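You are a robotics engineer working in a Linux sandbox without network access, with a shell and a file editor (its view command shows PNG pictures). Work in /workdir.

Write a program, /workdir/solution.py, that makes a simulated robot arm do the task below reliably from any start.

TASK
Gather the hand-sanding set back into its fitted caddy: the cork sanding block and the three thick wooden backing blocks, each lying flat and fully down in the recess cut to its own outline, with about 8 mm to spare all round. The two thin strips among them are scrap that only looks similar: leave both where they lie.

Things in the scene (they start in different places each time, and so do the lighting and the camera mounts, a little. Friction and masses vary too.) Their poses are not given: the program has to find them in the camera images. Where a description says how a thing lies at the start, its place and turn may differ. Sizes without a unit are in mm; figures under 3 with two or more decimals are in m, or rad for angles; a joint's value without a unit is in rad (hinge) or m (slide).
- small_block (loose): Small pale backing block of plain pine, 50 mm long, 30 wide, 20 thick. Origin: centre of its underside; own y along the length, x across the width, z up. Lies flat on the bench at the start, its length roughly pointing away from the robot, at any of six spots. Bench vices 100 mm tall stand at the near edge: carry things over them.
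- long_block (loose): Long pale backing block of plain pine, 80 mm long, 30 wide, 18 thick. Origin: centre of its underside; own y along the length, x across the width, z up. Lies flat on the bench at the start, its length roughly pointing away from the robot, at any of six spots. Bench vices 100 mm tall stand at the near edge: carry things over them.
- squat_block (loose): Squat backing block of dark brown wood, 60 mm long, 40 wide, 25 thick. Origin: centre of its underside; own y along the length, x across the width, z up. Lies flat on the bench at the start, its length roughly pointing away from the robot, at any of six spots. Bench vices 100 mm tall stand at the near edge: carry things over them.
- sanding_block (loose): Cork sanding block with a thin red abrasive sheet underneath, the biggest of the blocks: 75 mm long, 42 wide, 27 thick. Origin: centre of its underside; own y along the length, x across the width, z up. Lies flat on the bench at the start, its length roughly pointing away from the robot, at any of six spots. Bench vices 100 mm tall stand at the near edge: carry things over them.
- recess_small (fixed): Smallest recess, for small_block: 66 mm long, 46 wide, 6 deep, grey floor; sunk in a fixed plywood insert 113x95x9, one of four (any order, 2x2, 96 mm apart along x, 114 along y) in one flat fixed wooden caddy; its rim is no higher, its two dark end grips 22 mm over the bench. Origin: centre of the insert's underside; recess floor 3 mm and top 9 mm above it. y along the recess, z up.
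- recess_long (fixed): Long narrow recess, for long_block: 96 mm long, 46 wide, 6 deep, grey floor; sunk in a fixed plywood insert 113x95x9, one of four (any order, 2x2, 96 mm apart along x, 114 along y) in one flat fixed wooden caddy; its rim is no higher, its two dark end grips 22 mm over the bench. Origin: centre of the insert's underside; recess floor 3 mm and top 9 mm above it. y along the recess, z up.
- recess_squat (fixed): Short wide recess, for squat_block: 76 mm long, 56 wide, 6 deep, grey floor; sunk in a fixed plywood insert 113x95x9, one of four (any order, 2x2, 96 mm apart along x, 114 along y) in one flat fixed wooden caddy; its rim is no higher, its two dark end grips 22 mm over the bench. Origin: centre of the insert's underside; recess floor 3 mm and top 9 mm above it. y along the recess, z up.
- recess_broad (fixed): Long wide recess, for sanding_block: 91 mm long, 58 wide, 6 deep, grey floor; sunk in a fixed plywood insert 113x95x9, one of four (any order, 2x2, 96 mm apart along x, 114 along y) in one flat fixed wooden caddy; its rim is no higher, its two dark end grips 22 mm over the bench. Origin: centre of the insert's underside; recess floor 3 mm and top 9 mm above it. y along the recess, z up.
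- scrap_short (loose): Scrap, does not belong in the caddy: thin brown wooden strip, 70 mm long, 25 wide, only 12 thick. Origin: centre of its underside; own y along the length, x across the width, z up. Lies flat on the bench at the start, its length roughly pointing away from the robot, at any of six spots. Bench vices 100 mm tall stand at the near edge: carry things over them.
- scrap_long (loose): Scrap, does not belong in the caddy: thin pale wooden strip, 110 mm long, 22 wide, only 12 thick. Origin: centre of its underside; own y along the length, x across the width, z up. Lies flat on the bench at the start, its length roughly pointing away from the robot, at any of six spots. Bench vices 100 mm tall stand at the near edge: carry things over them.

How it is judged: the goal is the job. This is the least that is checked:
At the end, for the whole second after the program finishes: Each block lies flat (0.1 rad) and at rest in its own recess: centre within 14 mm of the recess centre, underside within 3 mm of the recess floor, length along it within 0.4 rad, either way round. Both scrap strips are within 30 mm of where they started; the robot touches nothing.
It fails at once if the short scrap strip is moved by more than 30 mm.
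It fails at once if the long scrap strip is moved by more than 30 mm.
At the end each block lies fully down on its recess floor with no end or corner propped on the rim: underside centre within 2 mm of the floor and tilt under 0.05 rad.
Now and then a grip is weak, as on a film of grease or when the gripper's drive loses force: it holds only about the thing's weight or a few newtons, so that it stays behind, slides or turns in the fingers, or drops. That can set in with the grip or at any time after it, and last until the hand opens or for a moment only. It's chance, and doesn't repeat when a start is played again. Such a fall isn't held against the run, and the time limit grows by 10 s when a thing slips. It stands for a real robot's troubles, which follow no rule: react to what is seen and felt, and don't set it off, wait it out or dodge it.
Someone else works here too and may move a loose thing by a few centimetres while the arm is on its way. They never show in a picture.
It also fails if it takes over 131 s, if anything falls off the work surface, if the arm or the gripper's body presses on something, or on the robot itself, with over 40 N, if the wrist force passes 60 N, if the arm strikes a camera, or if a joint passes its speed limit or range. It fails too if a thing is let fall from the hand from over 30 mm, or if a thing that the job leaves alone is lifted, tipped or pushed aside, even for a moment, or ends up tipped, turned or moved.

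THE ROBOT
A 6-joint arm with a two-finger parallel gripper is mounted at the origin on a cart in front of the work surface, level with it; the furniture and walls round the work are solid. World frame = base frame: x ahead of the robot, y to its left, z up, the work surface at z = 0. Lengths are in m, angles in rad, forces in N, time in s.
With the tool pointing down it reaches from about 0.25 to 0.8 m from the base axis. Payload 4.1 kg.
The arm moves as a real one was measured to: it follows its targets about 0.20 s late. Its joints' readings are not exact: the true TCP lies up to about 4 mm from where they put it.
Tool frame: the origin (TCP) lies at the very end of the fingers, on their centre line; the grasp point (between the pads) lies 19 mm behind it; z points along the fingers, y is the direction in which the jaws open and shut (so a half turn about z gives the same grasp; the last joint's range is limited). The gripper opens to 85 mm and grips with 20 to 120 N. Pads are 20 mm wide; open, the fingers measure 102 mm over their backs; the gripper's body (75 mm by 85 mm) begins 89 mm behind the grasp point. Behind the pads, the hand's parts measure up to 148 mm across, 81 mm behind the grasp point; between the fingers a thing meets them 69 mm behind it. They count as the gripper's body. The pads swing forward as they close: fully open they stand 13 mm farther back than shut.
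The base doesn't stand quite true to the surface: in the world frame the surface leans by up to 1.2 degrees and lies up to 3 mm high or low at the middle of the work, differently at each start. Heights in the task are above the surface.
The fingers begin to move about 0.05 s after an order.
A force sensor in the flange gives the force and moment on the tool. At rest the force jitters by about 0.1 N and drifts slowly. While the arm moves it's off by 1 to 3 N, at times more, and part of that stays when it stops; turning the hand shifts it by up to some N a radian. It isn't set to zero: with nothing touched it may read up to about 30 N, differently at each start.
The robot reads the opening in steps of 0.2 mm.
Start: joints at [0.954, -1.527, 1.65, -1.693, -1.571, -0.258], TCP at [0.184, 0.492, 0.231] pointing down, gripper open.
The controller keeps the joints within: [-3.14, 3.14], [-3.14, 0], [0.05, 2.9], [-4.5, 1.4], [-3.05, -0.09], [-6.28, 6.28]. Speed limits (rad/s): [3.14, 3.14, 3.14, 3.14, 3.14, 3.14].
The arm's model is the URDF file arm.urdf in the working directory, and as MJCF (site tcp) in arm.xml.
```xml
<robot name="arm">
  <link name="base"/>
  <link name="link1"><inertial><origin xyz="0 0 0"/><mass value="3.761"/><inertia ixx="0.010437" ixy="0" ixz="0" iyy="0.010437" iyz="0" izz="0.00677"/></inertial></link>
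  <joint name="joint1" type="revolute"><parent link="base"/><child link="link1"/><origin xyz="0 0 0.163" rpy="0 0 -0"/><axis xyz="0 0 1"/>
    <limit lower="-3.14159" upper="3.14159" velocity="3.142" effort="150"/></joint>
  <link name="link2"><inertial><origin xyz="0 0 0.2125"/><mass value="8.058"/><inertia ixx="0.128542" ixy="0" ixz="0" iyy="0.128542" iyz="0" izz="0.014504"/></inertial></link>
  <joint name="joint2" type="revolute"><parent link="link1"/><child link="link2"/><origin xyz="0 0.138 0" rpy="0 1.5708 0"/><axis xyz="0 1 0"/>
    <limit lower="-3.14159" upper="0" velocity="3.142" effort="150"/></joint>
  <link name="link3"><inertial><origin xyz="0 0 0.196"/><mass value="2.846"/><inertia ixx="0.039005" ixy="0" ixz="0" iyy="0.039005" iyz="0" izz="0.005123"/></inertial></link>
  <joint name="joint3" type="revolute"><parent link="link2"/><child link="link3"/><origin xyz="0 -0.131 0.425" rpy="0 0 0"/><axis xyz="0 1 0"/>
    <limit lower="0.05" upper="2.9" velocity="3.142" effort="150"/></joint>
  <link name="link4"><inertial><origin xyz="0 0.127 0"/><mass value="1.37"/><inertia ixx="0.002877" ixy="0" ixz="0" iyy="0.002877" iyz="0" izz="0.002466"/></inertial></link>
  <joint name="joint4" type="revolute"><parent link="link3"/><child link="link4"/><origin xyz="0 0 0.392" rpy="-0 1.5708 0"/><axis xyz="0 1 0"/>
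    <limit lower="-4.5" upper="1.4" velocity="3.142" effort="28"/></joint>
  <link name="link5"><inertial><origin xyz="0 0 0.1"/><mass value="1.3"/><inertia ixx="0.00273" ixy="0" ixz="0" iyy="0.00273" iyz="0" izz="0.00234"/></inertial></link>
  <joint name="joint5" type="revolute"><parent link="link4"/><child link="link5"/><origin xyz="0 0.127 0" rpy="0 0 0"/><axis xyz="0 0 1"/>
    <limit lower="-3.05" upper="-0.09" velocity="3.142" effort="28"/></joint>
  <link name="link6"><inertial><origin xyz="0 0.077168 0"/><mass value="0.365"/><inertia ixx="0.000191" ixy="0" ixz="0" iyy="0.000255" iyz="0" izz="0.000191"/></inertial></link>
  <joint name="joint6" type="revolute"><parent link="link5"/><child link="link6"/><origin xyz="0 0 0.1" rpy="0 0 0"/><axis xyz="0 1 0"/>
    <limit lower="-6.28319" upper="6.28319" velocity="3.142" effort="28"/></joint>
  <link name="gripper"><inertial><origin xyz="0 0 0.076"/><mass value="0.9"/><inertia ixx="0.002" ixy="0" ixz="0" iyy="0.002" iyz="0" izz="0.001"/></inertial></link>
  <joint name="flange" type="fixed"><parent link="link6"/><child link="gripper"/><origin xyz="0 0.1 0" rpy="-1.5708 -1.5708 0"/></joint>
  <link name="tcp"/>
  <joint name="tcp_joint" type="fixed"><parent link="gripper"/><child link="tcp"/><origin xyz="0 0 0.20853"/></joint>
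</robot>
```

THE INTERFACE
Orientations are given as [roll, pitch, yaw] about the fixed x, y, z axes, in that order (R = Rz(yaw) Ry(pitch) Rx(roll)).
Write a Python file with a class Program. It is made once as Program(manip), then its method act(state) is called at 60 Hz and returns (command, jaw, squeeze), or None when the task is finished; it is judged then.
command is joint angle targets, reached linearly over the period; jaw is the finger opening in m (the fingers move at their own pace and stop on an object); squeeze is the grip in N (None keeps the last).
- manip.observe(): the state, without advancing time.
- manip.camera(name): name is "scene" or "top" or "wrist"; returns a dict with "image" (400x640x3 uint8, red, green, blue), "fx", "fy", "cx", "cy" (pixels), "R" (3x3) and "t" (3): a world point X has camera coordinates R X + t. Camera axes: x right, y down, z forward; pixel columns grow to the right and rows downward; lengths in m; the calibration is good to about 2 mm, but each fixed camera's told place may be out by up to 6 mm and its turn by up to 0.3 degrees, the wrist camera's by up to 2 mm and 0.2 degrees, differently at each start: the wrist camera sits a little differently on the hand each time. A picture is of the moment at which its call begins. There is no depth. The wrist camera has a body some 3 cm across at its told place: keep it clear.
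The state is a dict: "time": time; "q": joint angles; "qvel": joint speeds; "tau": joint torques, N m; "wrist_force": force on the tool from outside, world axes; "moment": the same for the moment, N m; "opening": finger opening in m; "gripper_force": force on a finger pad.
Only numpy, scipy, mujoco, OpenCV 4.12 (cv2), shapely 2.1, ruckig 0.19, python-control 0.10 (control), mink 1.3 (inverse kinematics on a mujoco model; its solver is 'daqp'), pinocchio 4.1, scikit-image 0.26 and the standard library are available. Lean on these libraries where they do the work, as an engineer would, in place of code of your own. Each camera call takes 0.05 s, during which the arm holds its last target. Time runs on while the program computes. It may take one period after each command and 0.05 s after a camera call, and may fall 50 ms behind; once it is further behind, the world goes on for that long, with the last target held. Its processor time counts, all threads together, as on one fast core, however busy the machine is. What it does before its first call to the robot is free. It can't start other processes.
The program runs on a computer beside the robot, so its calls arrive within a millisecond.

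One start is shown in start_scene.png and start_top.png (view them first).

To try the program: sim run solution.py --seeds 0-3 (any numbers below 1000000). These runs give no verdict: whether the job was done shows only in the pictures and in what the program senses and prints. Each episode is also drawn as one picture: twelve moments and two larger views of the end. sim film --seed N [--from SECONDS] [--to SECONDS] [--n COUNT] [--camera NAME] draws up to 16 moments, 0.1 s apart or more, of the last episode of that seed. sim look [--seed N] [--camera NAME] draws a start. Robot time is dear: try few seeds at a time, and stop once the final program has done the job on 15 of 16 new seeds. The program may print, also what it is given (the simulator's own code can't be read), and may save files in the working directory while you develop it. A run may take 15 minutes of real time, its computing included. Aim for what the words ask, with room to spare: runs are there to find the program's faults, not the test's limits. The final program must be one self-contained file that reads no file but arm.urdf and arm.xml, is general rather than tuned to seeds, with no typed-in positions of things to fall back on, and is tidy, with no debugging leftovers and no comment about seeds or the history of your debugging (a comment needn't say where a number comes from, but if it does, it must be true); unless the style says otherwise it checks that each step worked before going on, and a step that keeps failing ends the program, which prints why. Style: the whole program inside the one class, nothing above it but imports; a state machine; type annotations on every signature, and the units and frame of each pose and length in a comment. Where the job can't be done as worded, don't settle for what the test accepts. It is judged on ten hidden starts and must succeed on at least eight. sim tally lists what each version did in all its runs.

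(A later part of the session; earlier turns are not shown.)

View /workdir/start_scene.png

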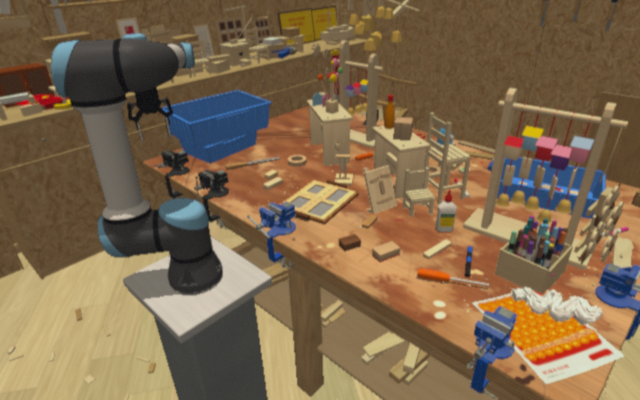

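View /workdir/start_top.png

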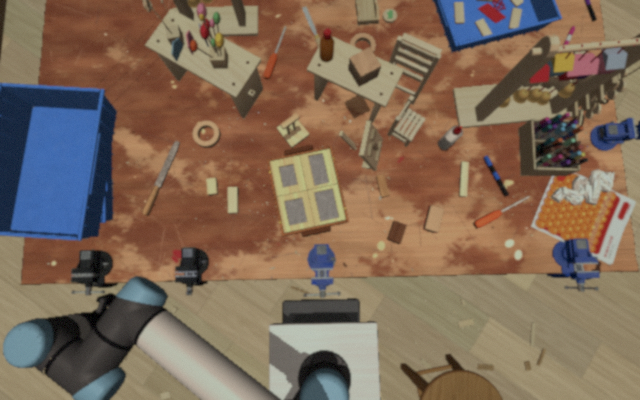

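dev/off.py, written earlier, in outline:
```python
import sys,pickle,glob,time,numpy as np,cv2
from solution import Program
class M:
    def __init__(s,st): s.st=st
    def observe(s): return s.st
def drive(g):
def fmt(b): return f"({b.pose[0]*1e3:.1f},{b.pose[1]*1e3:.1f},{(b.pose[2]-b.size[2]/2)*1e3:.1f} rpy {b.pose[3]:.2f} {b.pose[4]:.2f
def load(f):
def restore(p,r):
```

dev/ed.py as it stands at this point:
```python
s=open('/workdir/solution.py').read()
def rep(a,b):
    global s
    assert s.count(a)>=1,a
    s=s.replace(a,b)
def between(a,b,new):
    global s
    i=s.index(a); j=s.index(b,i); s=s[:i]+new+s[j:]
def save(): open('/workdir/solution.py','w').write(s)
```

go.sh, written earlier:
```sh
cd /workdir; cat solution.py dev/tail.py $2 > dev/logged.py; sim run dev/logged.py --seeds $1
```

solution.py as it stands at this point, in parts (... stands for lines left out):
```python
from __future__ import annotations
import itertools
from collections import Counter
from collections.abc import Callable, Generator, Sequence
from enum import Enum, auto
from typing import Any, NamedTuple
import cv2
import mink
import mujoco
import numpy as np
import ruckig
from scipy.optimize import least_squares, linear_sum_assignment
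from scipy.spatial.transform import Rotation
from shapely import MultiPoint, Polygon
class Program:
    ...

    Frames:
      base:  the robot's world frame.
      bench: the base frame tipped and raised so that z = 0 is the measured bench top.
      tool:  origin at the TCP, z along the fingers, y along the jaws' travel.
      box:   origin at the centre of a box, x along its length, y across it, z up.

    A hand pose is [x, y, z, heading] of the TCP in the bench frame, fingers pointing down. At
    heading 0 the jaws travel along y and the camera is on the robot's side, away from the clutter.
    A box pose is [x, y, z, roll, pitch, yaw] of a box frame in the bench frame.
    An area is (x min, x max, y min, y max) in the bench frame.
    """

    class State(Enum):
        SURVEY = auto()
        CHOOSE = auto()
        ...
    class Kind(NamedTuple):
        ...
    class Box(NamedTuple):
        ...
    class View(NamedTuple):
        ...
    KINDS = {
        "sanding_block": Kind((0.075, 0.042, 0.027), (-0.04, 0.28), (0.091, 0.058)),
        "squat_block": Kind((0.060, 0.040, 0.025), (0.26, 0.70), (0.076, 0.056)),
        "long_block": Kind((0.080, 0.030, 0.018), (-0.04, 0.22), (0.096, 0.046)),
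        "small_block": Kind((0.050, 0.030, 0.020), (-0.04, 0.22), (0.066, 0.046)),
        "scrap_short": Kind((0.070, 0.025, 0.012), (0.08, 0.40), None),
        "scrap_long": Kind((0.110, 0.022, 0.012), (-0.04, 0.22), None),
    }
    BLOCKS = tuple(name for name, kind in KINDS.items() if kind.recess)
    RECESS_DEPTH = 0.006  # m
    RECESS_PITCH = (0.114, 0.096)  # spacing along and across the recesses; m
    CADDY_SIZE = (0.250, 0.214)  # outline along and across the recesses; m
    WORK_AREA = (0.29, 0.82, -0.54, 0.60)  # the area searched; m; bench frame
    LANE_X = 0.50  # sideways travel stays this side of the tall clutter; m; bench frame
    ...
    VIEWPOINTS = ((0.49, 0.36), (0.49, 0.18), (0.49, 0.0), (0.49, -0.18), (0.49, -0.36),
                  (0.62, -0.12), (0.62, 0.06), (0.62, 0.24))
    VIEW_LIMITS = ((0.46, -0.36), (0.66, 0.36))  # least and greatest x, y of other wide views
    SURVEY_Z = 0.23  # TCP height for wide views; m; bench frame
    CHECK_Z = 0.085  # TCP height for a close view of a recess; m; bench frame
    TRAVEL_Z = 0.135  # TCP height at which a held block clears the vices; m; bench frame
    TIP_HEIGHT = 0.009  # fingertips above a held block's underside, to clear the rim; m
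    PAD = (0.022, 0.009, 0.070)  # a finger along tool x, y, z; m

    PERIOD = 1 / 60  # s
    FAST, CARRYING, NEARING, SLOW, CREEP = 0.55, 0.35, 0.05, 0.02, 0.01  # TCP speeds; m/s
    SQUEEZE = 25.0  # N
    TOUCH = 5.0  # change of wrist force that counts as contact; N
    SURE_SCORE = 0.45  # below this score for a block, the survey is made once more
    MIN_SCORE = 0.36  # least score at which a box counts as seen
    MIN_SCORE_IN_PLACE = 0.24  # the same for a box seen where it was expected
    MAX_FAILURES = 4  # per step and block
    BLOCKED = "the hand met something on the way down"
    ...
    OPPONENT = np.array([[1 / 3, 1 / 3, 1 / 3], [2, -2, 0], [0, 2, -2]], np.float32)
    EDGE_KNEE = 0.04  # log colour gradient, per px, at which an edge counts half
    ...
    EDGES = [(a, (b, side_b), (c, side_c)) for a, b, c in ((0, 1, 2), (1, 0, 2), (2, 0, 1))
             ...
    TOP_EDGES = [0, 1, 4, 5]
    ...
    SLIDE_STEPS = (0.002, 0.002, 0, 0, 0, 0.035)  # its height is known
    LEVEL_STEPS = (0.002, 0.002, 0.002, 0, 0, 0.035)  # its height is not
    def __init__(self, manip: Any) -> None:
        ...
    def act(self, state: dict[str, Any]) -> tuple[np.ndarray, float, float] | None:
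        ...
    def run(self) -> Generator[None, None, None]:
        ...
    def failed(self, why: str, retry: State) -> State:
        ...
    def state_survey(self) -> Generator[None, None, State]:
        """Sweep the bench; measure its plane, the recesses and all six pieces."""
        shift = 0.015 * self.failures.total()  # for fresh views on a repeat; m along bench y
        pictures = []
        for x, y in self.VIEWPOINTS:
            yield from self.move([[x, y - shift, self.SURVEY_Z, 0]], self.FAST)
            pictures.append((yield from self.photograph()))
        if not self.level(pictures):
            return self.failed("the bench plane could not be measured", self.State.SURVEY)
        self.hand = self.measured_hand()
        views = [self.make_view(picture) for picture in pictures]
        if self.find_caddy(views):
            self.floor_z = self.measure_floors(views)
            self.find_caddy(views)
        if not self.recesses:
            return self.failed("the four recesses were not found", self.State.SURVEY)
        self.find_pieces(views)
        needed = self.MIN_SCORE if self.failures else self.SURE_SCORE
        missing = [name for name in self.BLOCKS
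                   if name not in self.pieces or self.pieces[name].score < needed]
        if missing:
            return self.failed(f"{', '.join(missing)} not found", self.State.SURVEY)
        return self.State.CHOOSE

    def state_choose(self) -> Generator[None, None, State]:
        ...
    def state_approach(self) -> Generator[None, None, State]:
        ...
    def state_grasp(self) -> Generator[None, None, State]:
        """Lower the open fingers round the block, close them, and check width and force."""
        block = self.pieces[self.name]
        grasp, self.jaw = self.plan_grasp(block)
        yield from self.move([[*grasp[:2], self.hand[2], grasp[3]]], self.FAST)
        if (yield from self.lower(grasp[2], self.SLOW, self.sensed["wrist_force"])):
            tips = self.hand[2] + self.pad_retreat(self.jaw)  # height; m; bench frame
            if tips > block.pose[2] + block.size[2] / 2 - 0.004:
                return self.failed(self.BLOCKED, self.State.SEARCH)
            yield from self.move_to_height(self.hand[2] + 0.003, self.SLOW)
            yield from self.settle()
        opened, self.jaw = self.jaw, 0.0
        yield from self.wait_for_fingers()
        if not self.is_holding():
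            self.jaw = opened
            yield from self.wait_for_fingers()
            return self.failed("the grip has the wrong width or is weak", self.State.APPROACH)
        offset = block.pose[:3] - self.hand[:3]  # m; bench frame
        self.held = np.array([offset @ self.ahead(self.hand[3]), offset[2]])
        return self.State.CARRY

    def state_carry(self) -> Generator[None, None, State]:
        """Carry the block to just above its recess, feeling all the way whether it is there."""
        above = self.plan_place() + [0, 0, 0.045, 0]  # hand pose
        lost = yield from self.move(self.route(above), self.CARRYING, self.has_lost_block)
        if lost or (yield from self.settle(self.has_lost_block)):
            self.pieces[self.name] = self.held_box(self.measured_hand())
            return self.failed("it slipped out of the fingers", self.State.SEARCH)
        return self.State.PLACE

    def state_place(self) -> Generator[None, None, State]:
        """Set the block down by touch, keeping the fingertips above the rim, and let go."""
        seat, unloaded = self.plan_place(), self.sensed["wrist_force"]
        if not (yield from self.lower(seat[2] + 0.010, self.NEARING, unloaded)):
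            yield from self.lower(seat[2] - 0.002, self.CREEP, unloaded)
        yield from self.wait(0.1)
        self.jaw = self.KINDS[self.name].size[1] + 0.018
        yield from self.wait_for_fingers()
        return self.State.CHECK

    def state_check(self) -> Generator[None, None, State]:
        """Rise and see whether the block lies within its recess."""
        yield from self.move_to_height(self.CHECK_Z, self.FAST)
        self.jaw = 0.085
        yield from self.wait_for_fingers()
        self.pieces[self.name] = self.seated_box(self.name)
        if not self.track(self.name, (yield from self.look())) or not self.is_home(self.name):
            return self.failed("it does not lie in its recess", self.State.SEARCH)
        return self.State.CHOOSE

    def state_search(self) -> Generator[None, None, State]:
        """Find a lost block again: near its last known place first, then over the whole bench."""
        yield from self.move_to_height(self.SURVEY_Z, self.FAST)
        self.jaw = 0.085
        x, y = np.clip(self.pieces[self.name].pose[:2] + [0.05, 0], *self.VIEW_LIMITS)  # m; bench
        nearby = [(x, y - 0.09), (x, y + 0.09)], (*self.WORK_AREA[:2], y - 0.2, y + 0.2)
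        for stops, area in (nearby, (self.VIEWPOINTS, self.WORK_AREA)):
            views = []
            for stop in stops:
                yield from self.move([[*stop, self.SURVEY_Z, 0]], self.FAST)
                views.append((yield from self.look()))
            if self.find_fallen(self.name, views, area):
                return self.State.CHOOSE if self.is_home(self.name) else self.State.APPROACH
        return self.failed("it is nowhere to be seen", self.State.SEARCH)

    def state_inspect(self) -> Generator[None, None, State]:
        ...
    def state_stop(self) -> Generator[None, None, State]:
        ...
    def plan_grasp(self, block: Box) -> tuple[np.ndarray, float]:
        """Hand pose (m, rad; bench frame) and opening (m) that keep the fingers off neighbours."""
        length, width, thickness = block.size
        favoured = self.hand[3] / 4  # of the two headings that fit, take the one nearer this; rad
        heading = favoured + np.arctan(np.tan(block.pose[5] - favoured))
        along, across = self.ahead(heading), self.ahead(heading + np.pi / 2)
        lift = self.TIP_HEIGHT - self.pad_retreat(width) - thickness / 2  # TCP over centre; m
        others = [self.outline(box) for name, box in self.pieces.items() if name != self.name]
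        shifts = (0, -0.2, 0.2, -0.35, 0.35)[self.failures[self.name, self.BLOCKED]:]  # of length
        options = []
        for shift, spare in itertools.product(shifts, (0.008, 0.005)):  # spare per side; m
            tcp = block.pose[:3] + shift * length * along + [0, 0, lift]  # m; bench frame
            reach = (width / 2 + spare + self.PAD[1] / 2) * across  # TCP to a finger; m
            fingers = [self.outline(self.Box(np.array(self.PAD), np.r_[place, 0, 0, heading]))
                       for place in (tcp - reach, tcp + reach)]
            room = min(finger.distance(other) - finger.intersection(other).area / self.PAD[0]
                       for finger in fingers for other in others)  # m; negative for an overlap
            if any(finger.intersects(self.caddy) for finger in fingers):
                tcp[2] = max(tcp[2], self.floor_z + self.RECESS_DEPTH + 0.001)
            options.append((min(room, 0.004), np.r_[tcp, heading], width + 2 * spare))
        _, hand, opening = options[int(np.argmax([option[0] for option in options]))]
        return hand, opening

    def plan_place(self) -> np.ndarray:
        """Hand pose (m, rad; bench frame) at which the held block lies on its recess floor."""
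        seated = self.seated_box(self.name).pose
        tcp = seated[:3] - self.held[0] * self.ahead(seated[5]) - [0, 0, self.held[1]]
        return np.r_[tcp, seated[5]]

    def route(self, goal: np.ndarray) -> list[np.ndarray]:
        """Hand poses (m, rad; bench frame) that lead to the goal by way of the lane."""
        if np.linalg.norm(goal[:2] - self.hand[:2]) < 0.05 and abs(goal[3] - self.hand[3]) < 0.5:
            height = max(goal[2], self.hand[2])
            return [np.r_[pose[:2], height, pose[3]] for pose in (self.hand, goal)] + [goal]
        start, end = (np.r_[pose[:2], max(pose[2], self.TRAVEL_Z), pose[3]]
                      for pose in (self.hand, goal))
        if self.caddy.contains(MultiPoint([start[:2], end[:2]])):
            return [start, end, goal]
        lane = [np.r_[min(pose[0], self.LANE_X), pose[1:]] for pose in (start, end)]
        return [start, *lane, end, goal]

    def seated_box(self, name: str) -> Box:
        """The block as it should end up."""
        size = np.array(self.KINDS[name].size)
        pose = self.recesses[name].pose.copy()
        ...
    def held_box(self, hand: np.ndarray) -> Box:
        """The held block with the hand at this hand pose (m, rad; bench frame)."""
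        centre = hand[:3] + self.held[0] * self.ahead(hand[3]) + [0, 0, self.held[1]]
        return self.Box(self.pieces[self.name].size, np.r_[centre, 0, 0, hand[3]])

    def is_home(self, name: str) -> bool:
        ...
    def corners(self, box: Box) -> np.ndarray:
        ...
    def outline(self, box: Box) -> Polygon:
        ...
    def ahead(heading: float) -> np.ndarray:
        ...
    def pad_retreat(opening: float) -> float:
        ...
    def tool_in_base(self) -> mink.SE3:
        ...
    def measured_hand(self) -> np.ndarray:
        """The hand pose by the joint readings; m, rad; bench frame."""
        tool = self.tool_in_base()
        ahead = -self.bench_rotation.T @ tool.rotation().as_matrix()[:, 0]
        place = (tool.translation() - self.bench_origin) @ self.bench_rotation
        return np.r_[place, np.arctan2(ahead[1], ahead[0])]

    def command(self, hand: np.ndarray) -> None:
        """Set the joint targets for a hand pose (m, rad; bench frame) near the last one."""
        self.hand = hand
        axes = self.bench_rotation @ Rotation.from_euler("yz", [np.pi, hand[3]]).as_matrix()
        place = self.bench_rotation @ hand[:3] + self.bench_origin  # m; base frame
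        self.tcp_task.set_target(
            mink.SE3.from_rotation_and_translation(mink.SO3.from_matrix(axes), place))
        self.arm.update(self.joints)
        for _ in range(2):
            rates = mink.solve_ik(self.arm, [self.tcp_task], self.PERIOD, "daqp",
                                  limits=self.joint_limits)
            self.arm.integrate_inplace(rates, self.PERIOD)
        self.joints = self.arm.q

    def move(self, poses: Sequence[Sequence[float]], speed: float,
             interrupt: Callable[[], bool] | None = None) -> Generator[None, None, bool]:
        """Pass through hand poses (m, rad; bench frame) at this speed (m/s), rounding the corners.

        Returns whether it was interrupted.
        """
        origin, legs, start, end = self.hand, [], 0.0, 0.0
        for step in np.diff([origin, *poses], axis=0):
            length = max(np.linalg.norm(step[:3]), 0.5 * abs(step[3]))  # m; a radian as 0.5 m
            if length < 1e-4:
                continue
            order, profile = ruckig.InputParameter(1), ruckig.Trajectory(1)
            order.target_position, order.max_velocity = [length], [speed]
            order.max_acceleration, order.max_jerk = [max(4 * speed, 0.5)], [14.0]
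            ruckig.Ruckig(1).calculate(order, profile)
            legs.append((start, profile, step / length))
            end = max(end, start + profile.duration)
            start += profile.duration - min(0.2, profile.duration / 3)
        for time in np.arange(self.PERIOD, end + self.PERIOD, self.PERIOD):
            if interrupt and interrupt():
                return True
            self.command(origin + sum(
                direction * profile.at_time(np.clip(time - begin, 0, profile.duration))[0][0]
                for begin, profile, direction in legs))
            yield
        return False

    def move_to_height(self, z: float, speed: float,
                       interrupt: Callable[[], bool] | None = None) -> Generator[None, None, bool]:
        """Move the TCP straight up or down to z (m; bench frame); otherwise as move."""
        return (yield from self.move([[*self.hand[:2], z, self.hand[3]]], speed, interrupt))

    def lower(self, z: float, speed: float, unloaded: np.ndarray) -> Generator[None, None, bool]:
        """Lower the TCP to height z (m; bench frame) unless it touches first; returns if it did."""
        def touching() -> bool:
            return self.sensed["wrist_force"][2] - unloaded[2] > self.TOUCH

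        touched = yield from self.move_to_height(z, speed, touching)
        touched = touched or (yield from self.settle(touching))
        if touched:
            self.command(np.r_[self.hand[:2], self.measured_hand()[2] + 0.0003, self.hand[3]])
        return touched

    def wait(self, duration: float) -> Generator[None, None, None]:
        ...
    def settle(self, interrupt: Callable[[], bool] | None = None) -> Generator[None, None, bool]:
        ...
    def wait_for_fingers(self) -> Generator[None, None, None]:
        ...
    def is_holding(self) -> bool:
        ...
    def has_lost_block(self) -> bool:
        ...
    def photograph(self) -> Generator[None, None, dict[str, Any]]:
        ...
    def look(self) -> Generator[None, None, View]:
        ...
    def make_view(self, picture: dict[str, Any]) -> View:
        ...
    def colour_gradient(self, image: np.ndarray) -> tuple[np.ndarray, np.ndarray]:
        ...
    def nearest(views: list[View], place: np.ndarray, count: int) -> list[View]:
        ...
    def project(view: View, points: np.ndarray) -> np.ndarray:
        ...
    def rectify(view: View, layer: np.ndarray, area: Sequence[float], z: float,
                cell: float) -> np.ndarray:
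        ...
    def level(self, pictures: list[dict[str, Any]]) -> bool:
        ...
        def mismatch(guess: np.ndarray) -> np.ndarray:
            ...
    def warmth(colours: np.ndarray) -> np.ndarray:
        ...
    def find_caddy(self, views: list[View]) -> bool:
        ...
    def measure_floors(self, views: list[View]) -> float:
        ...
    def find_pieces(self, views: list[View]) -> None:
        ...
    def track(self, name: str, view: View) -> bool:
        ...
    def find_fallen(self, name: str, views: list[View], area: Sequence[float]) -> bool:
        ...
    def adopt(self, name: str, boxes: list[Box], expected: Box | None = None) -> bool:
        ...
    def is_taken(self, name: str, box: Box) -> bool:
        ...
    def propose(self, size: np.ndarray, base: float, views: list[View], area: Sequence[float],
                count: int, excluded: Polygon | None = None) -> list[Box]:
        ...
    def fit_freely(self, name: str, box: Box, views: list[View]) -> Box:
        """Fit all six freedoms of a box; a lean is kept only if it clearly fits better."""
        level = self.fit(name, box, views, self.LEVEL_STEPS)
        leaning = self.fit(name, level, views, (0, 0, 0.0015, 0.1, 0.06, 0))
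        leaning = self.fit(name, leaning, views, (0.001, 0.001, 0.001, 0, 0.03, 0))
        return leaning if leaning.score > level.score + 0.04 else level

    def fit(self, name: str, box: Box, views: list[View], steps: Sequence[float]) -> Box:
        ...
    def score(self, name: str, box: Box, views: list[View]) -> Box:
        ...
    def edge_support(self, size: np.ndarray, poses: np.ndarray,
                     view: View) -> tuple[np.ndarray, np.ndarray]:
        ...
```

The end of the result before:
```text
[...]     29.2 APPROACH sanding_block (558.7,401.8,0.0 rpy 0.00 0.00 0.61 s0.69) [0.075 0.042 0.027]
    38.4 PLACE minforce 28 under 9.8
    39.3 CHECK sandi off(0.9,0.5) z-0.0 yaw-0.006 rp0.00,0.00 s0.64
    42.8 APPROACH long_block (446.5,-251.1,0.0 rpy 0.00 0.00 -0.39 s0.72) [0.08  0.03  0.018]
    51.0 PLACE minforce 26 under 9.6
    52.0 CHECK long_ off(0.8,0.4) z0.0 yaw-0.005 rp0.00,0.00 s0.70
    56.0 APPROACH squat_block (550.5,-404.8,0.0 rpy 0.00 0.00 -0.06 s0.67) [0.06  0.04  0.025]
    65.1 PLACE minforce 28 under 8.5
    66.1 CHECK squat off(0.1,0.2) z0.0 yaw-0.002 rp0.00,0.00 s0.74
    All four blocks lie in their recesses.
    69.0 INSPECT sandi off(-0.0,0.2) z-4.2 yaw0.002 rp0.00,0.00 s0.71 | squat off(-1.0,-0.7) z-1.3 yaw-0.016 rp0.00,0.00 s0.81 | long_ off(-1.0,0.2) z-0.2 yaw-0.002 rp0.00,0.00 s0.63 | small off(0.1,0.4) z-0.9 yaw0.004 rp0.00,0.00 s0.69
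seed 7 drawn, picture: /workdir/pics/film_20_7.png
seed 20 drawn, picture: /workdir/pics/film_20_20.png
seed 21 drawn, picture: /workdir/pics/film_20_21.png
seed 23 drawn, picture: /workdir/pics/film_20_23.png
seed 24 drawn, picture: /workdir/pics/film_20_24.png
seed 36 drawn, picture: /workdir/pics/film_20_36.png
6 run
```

```bash
cd /workdir; sim film --seed 7 --from 63.5 --to 65.5 --n 6 --camera scene; sim film --seed 7 --from 63.5 --to 65.5 --n 6 --camera wrist
```

View /workdir/pics/film_20_7.png

```text
picture: /workdir/pics/part_0_7.png
picture: /workdir/pics/part_1_7.png
```

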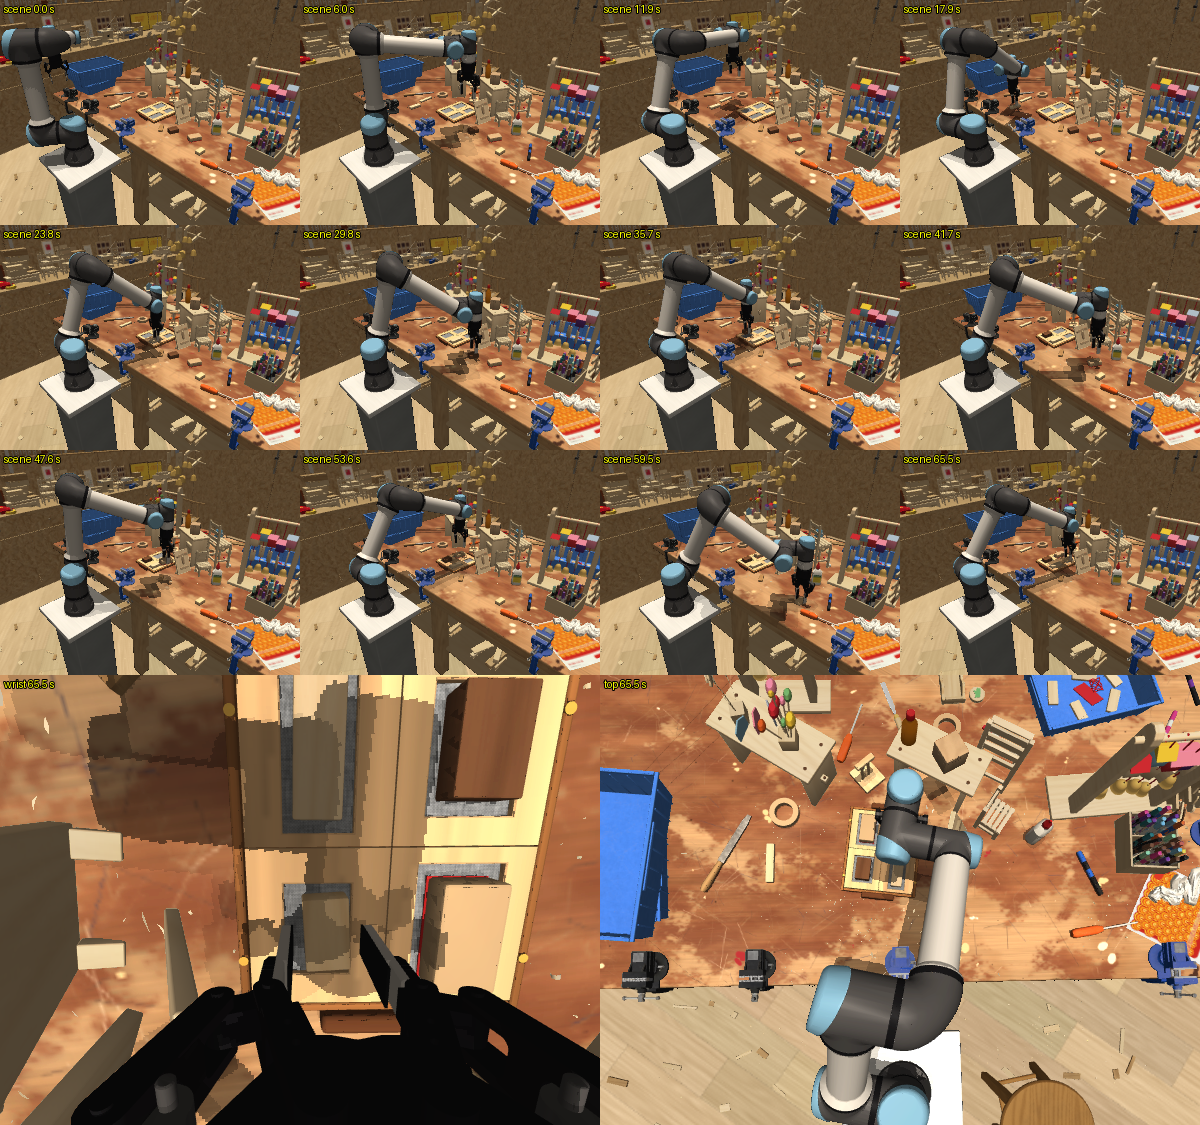

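View /workdir/pics/part_1_7.png

```bash
cd /workdir; cat > dev/a4.py <<'E'
from off import *
p,d=load('data/old/run_1891.pkl')
vs=[p.make_view(r['pic']) for r in d['pics'][:20]]
p.WORK_AREA=(.29,.82,-.54,.6); p.floor_z=.009; print(p.find_caddy(vs[:5]),{k:v.pose for k,v in p.recesses.items()})
p,d=load('data/run_8786.pkl'); print({k:v.pose for k,v in p.recesses.items()})
ims=[cv2.resize(d['pics'][i]['pic']['image'][100:400,:,::-1],None,fx=1.5,fy=1.5) for i in (2,3,5,6)]
cv2.imwrite('data/r.png',np.vstack([np.hstack(ims[:2]),np.hstack(ims[2:])]))
E
python dev/a4.py
```

View /workdir/data/r.png

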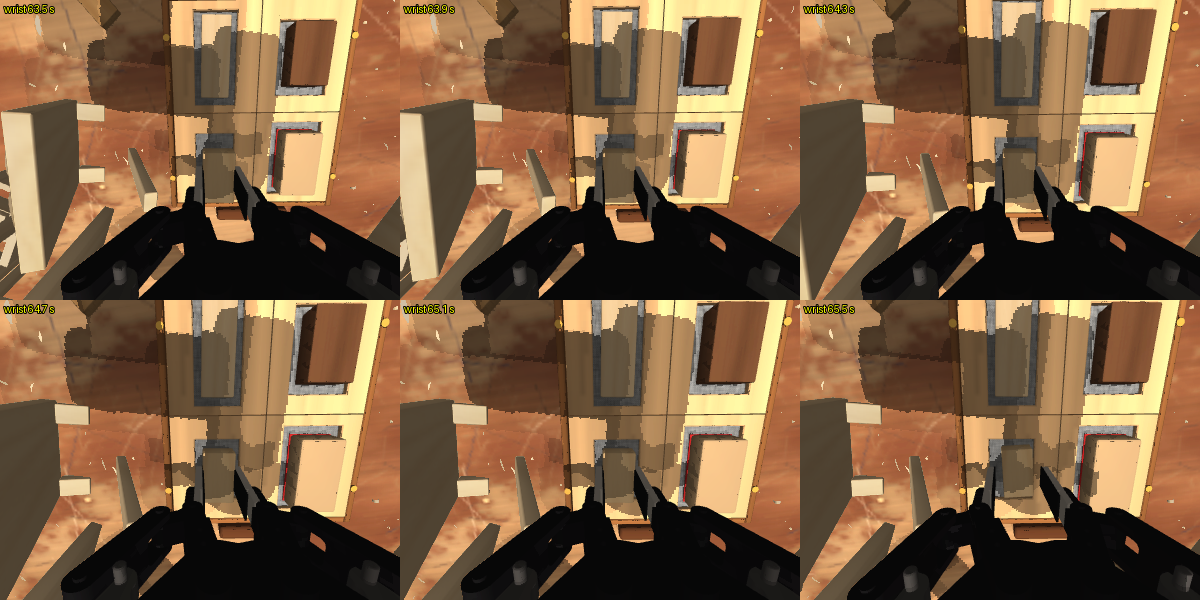

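```text
True {'sanding_block': array([ 0.71 ,  0.087,  0.012,  0.   ,  0.   , -0.108]), 'squat_block': array([ 0.597,  0.099,  0.012,  0.   ,  0.   , -0.108]), 'long_block': array([ 0.587,  0.004,  0.012,  0.   ,  0.   , -0.108]), 'small_block': array([ 0.7  , -0.009,  0.012,  0.   ,  0.   , -0.108])}
{'sanding_block': array([ 0.656, -0.004,  0.011,  0.   ,  0.   , -0.167]), 'squat_block': array([ 0.56 ,  0.109,  0.011,  0.   ,  0.   , -0.167]), 'long_block': array([ 0.672,  0.09 ,  0.011,  0.   ,  0.   , -0.167]), 'small_block': array([ 0.544,  0.015,  0.011,  0.   ,  0.   , -0.167])}
```

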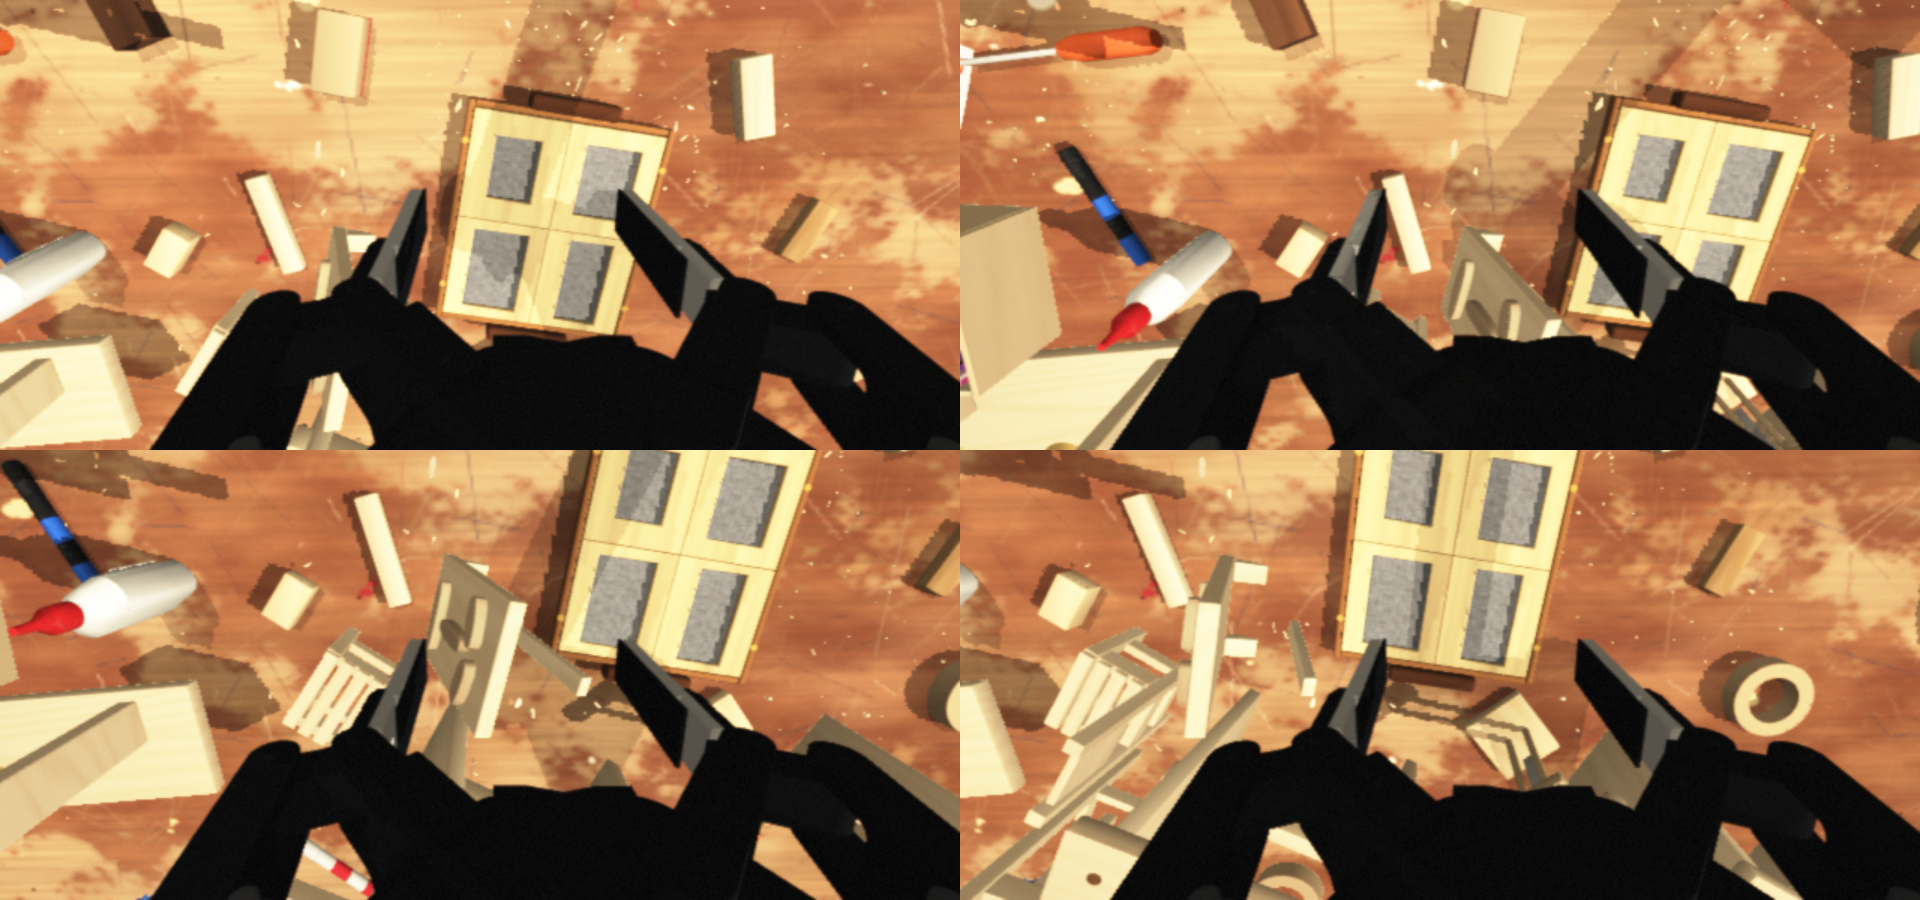

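```bash
cd /workdir/dev; python - <<'E'
from ed import *
rep("""    A hand pose is [x, y, z, heading] of the TCP in the bench frame, fingers pointing down. At
    heading 0 the jaws travel along y and the camera is on the robot's side, away from the clutter.
""","""    A hand pose is [x, y, z, heading, lean] of the TCP in the bench frame. At heading 0 the jaws
    travel along y and the camera is on the robot's side, away from the clutter. At lean 0 the
    fingers point straight down; a positive lean tips the wrist to the left of the heading.
""")
rep("self.SURVEY_Z, 0]]","self.SURVEY_Z, 0, 0]]")
rep("self.hand[2], grasp[3]]]","self.hand[2], *grasp[3:]]]")
rep("[0, 0, 0.045, 0]","[0, 0, 0.025, 0, 0]")
rep("np.r_[tcp, heading]","np.r_[tcp, heading, 0]")
rep("np.r_[pose[:2], height, pose[3]]","np.r_[pose[:2], height, pose[3:]]")
between("        start, end = (np.r_[pose","        if self.caddy.contains","""        start, end = (np.r_[pose[:2], max(pose[2], self.TRAVEL_Z), pose[3:]]
                      for pose in (self.hand, goal))
""")
rep("[[*self.hand[:2], z, self.hand[3]]]","[[*self.hand[:2], z, *self.hand[3:]]]")
rep("+ 0.0003, self.hand[3]])","+ 0.0003, self.hand[3:]])")
rep("0.5 * abs(step[3]))  # m; a radian as 0.5 m","0.5 * np.abs(step[3:]).max())  # m")
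rep('Rotation.from_euler("yz", [np.pi, hand[3]])','Rotation.from_euler("yxz", [np.pi, -hand[4], hand[3]])')
rep('''        axes = self.bench_rotation @ Rotation.from_euler("yxz", [np.pi, -hand[4], hand[3]]).as_matrix()
''','''        turn = Rotation.from_euler("yxz", [np.pi, -hand[4], hand[3]])
        axes = self.bench_rotation @ turn.as_matrix()
''')
between("        ahead = -self.bench_rotation.T","    def command",'''        axes = self.bench_rotation.T @ tool.rotation().as_matrix()
        place = (tool.translation() - self.bench_origin) @ self.bench_rotation
        return np.r_[place, np.arctan2(-axes[1, 0], -axes[0, 0]), -np.arcsin(axes[2, 1])]

''')
between("    def plan_place","    def route",'''    def plan_place(self) -> np.ndarray:
        """Hand pose (m, rad; bench frame) at which the held block meets its recess floor.

        Tall things can stand right beside the caddy's far row. There the hand leans inward, to
        keep its wide linkage over the caddy, and the block settles flat as the fingers open.
        """
        seated = self.seated_box(self.name)
        heading = seated.pose[5]
        inward = np.r_[self.caddy.centroid.coords[0] - seated.pose[:2], 0]  # m; bench frame
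        lean = 0.0
        if inward @ self.ahead(heading) < 0:
            lean = np.copysign(self.LEAN, inward @ self.ahead(heading + np.pi / 2))
        tcp = seated.pose[:3] - self.held[0] * self.ahead(heading)  # m; bench frame
        tcp[2] += seated.size[1] / 2 * np.sin(abs(lean)) - self.held[1]
        return np.r_[tcp, heading, lean]

''')
rep("np.r_[centre, 0, 0, hand[3]])","np.r_[centre, -hand[4], 0, hand[3]])")
rep("    PAD = (","    LEAN = 0.14  # of the hand over the caddy's far row; rad\n    PAD = (")
rep("size[1] + 0.018","size[1] + 0.010")
rep('''            return self.sensed["wrist_force"][2] - unloaded[2] > self.TOUCH''','''            change = self.sensed["wrist_force"] - unloaded
            return change[2] > self.TOUCH or np.linalg.norm(change) > 2 * self.TOUCH''')
rep("FAST, CARRYING, NEARING, SLOW, CREEP = 0.55, 0.35, 0.05, 0.02, 0.01","FAST, CARRYING, SLOW, CREEP = 0.55, 0.35, 0.02, 0.01")
rep("self.lower(seat[2] + 0.010, self.NEARING,","self.lower(seat[2] + 0.008, self.SLOW,")
rep("""        yield from self.move_to_height(self.CHECK_Z, self.FAST)
""","""        raised = np.r_[self.hand[:2], self.CHECK_Z, self.hand[3:]]  # hand pose
        yield from self.move([raised], self.FAST)
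        yield from self.move([[*raised[:4], 0]], self.FAST)
""")
rep("        return leaning if leaning.score > level.score + 0.04 else level\n","""        best = leaning if leaning.score > level.score + 0.04 else level
        best.pose[2] = max(best.pose[2], best.size[2] / 2)
        return best
""")
save()
E
cd ..; sed -i 's/g=\[\(.*\)\]$/g=[\1,0]/; s/\[0,.04,0,0\]/[0,.04,0,0,0]/' dev/inject.py; grep -n "g=\[" dev/inject.py | cut -c1-170; python dev/marg.py; bash dev/go.sh 7,19,30,33
```

```text
12:        if mode==0: g=[*(r[:2]+.015*a+.012*b),.032,yaw+.5,0]
13:        elif mode==1: g=[*(c+.112*b-.03*a),.032,yaw+1.2,0]
14:        elif mode==2: g=[*(c-.02*a),.032,yaw-1.55,0]
15:        elif mode==3 and placed: g=[*(s.pieces[placed[0]].pose[:2]+.03*a*np.sign((c-s.pieces[placed[0]].pose[:2])@a)),.052,yaw+.3,0]
17:            q=s.pieces['scrap_short'].pose; g=[*(q[:2]+s.ahead(q[5]+np.pi/2)[:2]*.03*(-np.sign(q[1]))),.028,q[5],0]
18:        else: g=[*(c+.115*b+.0*a),.032,yaw,0]
data/run_4707.pkl 0.14 8.5 sandi #0 0.78/0.28@0.75,-0.45 | squat #2 0.60/0.22@0.51,0.50 | long_ #0 0.73/0.39@0.76,0.14 | small #0 0.72/0.32@0.75,-0.46
      sa 0.75:0,0,0 sa 0.65:0,0,0 lo 0.77:0,0,0 lo 0.71:0,0,0 sm 0.73:0,0,0 sm 0.73:0,0,0 sq 0.60:0,0,0 sq 0.60:0,0,0
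data/run_5359.pkl 0.15 8.5 sandi #0 0.68/0.24@0.65,-0.42 | squat #1 0.62/-0.39@0.76,-0.46 | long_ #0 0.73/0.42@0.62,0.27 | small #0 0.79/0.21@0.78,-0.51
      sm 0.77:0,0,0 sm 0.78:0,0,0 sa 0.68:0,1,1 sa 0.69:0,0,0 lo 0.71:0,0,0 lo 0.72:0,0,0 sq 0.65:0,0,0 sq 0.67:0,0,0
data/run_7375.pkl 0.22 8.0 sandi #0 0.64/0.17@0.36,0.40 | squat #2 0.50/0.24@0.35,0.50 | long_ #0 0.68/0.25@0.36,-0.32 | small #0 0.70/0.21@0.39,-0.49
      sq 0.49:1,0,0 sq 0.44:0,0,0 lo 0.72:0,0,0 lo 0.72:0,0,0 sm 0.69:0,0,0 sm 0.69:0,0,0 sa 0.58:0,0,0 sa 0.56:0,0,0 sa 0.58:0,0,0 sa 0.58:0,0,0
data/run_779.pkl 0.07 10.0 sandi #0 0.53/0.26@0.68,-0.40 | squat #0 0.58/-0.12@0.76,-0.46 | long_ #0 0.80/0.44@0.63,0.27 | small #0 0.71/0.27@0.78,-0.47
      sq 0.54:0,0,0 sq 0.57:0,0,0 sa 0.56:0,0,0 sa 0.53:0,0,0 lo 0.80:0,0,0 lo 0.79:0,0,0 sm 0.58:0,0,0 sm 0.65:0,0,0
data/run_8786.pkl 0.21 8.5 sandi #0 0.61/0.25@0.76,-0.45 | squat #0 0.65/0.27@0.76,0.05 | long_ #0 0.82/0.50@0.79,0.13 | small #2 0.68/0.20@0.76,-0.46
      lo 0.80:0,0,0 lo 0.80:0,0,0 sa 0.58:0,0,0 sa 0.58:1,0,0 sm 0.74:0,0,0 sm 0.74:0,0,0 sq 0.77:0,0,0 sq 0.73:0,0,0
seed 7: ran (82.66 s, 3.76 s of it while the program computed)
  peaks (forces smoothed over 0.04 s; joint_speed as a share of its limit): {'wrist_N': 11.22, 'joint_speed': 0.45}
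  printed:
    10.8 SURVEY tag 1891 grey 0.07524939 floor 9.5 long_bl(485.1,320.4,0.0 rpy 0.00 0.00 -0.11 s0.81) sanding(553.8,-335.8,0.0 rpy 0.00 0.00 -0.50 s0.78) scrap_l(620.7,359.8,0.0 rpy 0.00 0.00 -0.00 s0.78) small_b(474.6,-430.0,0.0 rpy 0.00 0.00 -0.10 s0.75) squat_b(531.2,-195.9,0.0 rpy 0.00 0.00 -0.40 s0.65) scrap_s(503.6,-121.6,0.0 rpy 0.00 0.00 0.61 s0.53)
    16.7 APPROACH long_block (484.7,319.9,0.0 rpy 0.00 0.00 -0.12 s0.71) [0.08  0.03  0.018]
    24.7 PLACE minforce 27 under 10.2
    25.8 CHECK long_ off(1.2,-1.4) z0.0 yaw-0.009 rp0.00,0.00 s0.71
    29.2 APPROACH squat_block (531.0,-197.0,0.0 rpy 0.00 0.00 -0.42 s0.55) [0.06  0.04  0.025]
    38.0 PLACE minforce 19 under 7.5
    39.0 CHECK squat off(-0.4,-1.2) z0.0 yaw0.008 rp0.00,0.00 s0.63
    42.9 APPROACH sanding_block (551.5,-336.9,0.0 rpy 0.00 0.00 -0.49 s0.69) [0.075 0.042 0.027]
    52.5 PLACE minforce 27 under 7.6
    54.1 CHECK sandi off(-0.1,-1.7) z-0.0 yaw0.007 rp0.00,0.00 s0.67
    58.0 APPROACH small_block (474.2,-431.3,0.0 rpy 0.00 0.00 -0.09 s0.59) [0.05 0.03 0.02]
    61.1 s, small_block: it slipped out of the fingers
    63.8 SEARCH small_block (474.4,-430.5,0.6 rpy 0.04 -0.01 -0.13 s0.71) [0.05 0.03 0.02]
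    66.9 APPROACH small_block (473.8,-431.6,0.6 rpy 0.04 -0.01 -0.09 s0.56) [0.05 0.03 0.02]
    75.7 PLACE minforce 27 under 7.6
    78.4 CHECK small off(-0.2,-1.3) z0.0 yaw-0.006 rp0.00,0.00 s0.70
    All four blocks lie in their recesses.
    81.1 INSPECT sandi off(2.3,-0.6) z-3.5 yaw-0.014 rp0.00,0.00 s0.60 | squat off(-0.9,-0.4) z-2.2 yaw-0.003 rp0.00,0.00 s0.83 | long_ off(0.7,-0.6) z-2.0 yaw-0.005 rp0.00,0.00 s0.75 | small off(0.3,-0.4) z-2.5 yaw-0.001 rp0.00,0.00 s0.70
seed 19: ran (70.48 s, 3.03 s of it while the program computed)
  peaks (forces smoothed over 0.04 s; joint_speed as a share of its limit): {'wrist_N': 8.6, 'joint_speed': 0.54}
  printed:
    10.8 SURVEY tag 3053 grey 0.099901125 floor 11.0 sanding(468.2,380.0,0.0 rpy 0.00 0.00 0.36 s0.79) small_b(492.3,464.2,0.0 rpy 0.00 0.00 0.16 s0.79) scrap_l(532.4,-359.5,0.0 rpy 0.00 0.00 -0.40 s0.79) long_bl(462.0,-118.5,0.0 rpy 0.00 0.00 0.06 s0.67) scrap_s(402.8,-405.5,0.0 rpy 0.00 0.00 0.20 s0.59) squat_b(599.8,-278.6,0.0 rpy 0.00 0.00 0.27 s0.56)
    16.6 APPROACH sanding_block (467.9,380.2,0.0 rpy 0.00 0.00 0.38 s0.69) [0.075 0.042 0.027]
    24.8 PLACE minforce 4 under 16.7
    26.4 CHECK sandi off(-0.4,-1.5) z0.0 yaw0.006 rp0.00,0.00 s0.69
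    29.7 APPROACH long_block (462.5,-118.9,0.0 rpy 0.00 0.00 0.06 s0.60) [0.08  0.03  0.018]
    37.4 PLACE minforce 26 under 9.0
    38.5 CHECK long_ off(-1.6,-1.6) z-0.0 yaw-0.010 rp0.00,0.00 s0.63
    41.9 APPROACH small_block (494.3,464.3,0.0 rpy 0.00 0.00 0.16 s0.70) [0.05 0.03 0.02]
    50.8 PLACE minforce 27 under 9.1
    52.4 CHECK small off(-1.2,-1.4) z-0.0 yaw-0.027 rp0.00,0.00 s0.73
    56.2 APPROACH squat_block (601.1,-278.8,0.0 rpy 0.00 0.00 0.28 s0.59) [0.06  0.04  0.025]
    65.1 PLACE minforce 27 under 9.0
    66.1 CHECK squat off(-0.3,-1.4) z0.0 yaw0.010 rp0.00,0.00 s0.69
    All four blocks lie in their recesses.
    69.0 INSPECT sandi off(1.1,-0.5) z-1.3 yaw-0.003 rp0.00,0.00 s0.66 | squat off(-0.4,-1.6) z-4.5 yaw-0.001 rp0.00,0.00 s0.76 | long_ off(-0.3,-1.0) z-0.1 yaw-0.001 rp0.00,0.00 s0.71 | small off(-0.5,-1.1) z-4.6 yaw-0.018 rp0.00,0.00 s0.69
seed 30: ran (71.22 s, 3.33 s of it while the program computed)
  peaks (forces smoothed over 0.04 s; joint_speed as a share of its limit): {'wrist_N': 10.38, 'joint_speed': 0.52}
  printed:
    10.8 SURVEY tag 1876 grey 0.032597754 floor 8.5 long_bl(512.0,-330.0,0.0 rpy 0.00 0.00 -0.24 s0.80) scrap_l(570.8,-197.0,0.0 rpy 0.00 0.00 -0.46 s0.78) squat_b(441.2,-148.0,0.0 rpy 0.00 0.00 0.33 s0.74) small_b(547.6,434.8,0.0 rpy 0.00 0.00 0.23 s0.72) scrap_s(478.6,325.8,0.0 rpy 0.00 0.00 0.21 s0.69) sanding(402.2,-255.6,0.0 rpy 0.00 0.00 -0.22 s0.59)
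    17.2 APPROACH small_block (549.8,435.8,0.0 rpy 0.00 0.00 0.24 s0.67) [0.05 0.03 0.02]
    25.8 PLACE minforce 27 under 9.8
    27.5 CHECK small off(-0.6,-0.7) z0.0 yaw-0.007 rp0.00,0.00 s0.77
    31.0 APPROACH squat_block (442.1,-147.4,0.0 rpy 0.00 0.00 0.33 s0.76) [0.06  0.04  0.025]
    39.1 PLACE minforce 26 under 10.2
    40.1 CHECK squat off(0.2,-0.3) z0.0 yaw-0.004 rp0.00,0.00 s0.81
    43.6 APPROACH sanding_block (400.8,-256.0,0.0 rpy 0.00 0.00 -0.21 s0.54) [0.075 0.042 0.027]
    52.1 PLACE minforce 27 under 10.7
    53.7 CHECK sandi off(1.8,-0.3) z-0.0 yaw-0.006 rp0.00,0.00 s0.58
    57.5 APPROACH long_block (512.7,-331.1,0.0 rpy 0.00 0.00 -0.25 s0.78) [0.08  0.03  0.018]
    65.8 PLACE minforce 27 under 9.3
    66.9 CHECK long_ off(-0.0,-0.9) z0.0 yaw-0.010 rp0.00,0.00 s0.76
    All four blocks lie in their recesses.
    69.7 INSPECT sandi off(2.3,-0.3) z-5.1 yaw-0.003 rp0.00,0.00 s0.57 | squat off(-0.9,0.2) z-2.0 yaw-0.004 rp0.00,0.00 s0.81 | long_ off(-1.2,-1.1) z-0.2 yaw-0.006 rp0.00,0.00 s0.71 | small off(-1.1,-0.7) z-1.5 yaw-0.007 rp0.00,0.00 s0.73
seed 33: ran (71.22 s, 2.9 s of it while the program computed)
  peaks (forces smoothed over 0.04 s; joint_speed as a share of its limit): {'wrist_N': 12.65, 'joint_speed': 0.45}; upsets: ['small_block was moved 18 mm at 14.8 s']
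  printed:
    10.8 SURVEY tag 611 grey 0.074805155 floor 8.5 long_bl(481.0,351.3,0.0 rpy 0.00 0.00 0.37 s0.81) scrap_l(532.8,-228.0,0.0 rpy 0.00 0.00 0.15 s0.77) small_b(419.5,474.4,0.0 rpy 0.00 0.00 0.10 s0.75) sanding(570.6,-408.0,0.0 rpy 0.00 0.00 -0.14 s0.75) squat_b(538.4,-311.1,0.0 rpy 0.00 0.00 -0.08 s0.63) scrap_s(413.4,-186.0,0.0 rpy 0.00 0.00 0.02 s0.62)
    16.4 APPROACH long_block (482.6,351.3,0.0 rpy 0.00 0.00 0.37 s0.79) [0.08  0.03  0.018]
    23.7 PLACE minforce 27 under 9.4
    24.8 CHECK long_ off(-0.1,-0.4) z0.0 yaw-0.005 rp0.00,0.00 s0.78
    28.0 APPROACH small_block (438.4,476.9,0.0 rpy 0.00 0.00 0.10 s0.78) [0.05 0.03 0.02]
    36.2 PLACE minforce 27 under 9.3
    37.9 CHECK small off(0.3,-0.5) z0.0 yaw-0.007 rp0.00,0.00 s0.78
    41.8 APPROACH squat_block (538.8,-311.8,0.0 rpy 0.00 0.00 -0.07 s0.56) [0.06  0.04  0.025]
    50.9 PLACE minforce 27 under 8.9
    51.9 CHECK squat off(0.0,-0.1) z0.0 yaw0.000 rp0.00,0.00 s0.80
    55.8 APPROACH sanding_block (571.1,-409.0,0.0 rpy 0.00 0.00 -0.14 s0.78) [0.075 0.042 0.027]
    65.5 PLACE minforce 28 under 8.8
    67.0 CHECK sandi off(0.1,-0.9) z-0.0 yaw-0.000 rp0.00,0.00 s0.71
    All four blocks lie in their recesses.
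    69.7 INSPECT sandi off(-1.5,-0.9) z1.1 yaw-0.028 rp0.00,0.00 s0.71 | squat off(0.0,-0.1) z-1.3 yaw0.000 rp0.00,0.00 s0.78 | long_ off(-0.6,-0.5) z-0.5 yaw-0.005 rp0.00,0.00 s0.72 | small off(-0.4,-0.6) z-1.7 yaw-0.011 rp0.00,0.00 s0.72
seed 7 drawn, picture: /workdir/pics/film_24_7.png
seed 19 drawn, picture: /workdir/pics/film_24_19.png
seed 30 drawn, picture: /workdir/pics/film_24_30.png
seed 33 drawn, picture: /workdir/pics/film_24_33.png
4 run
```

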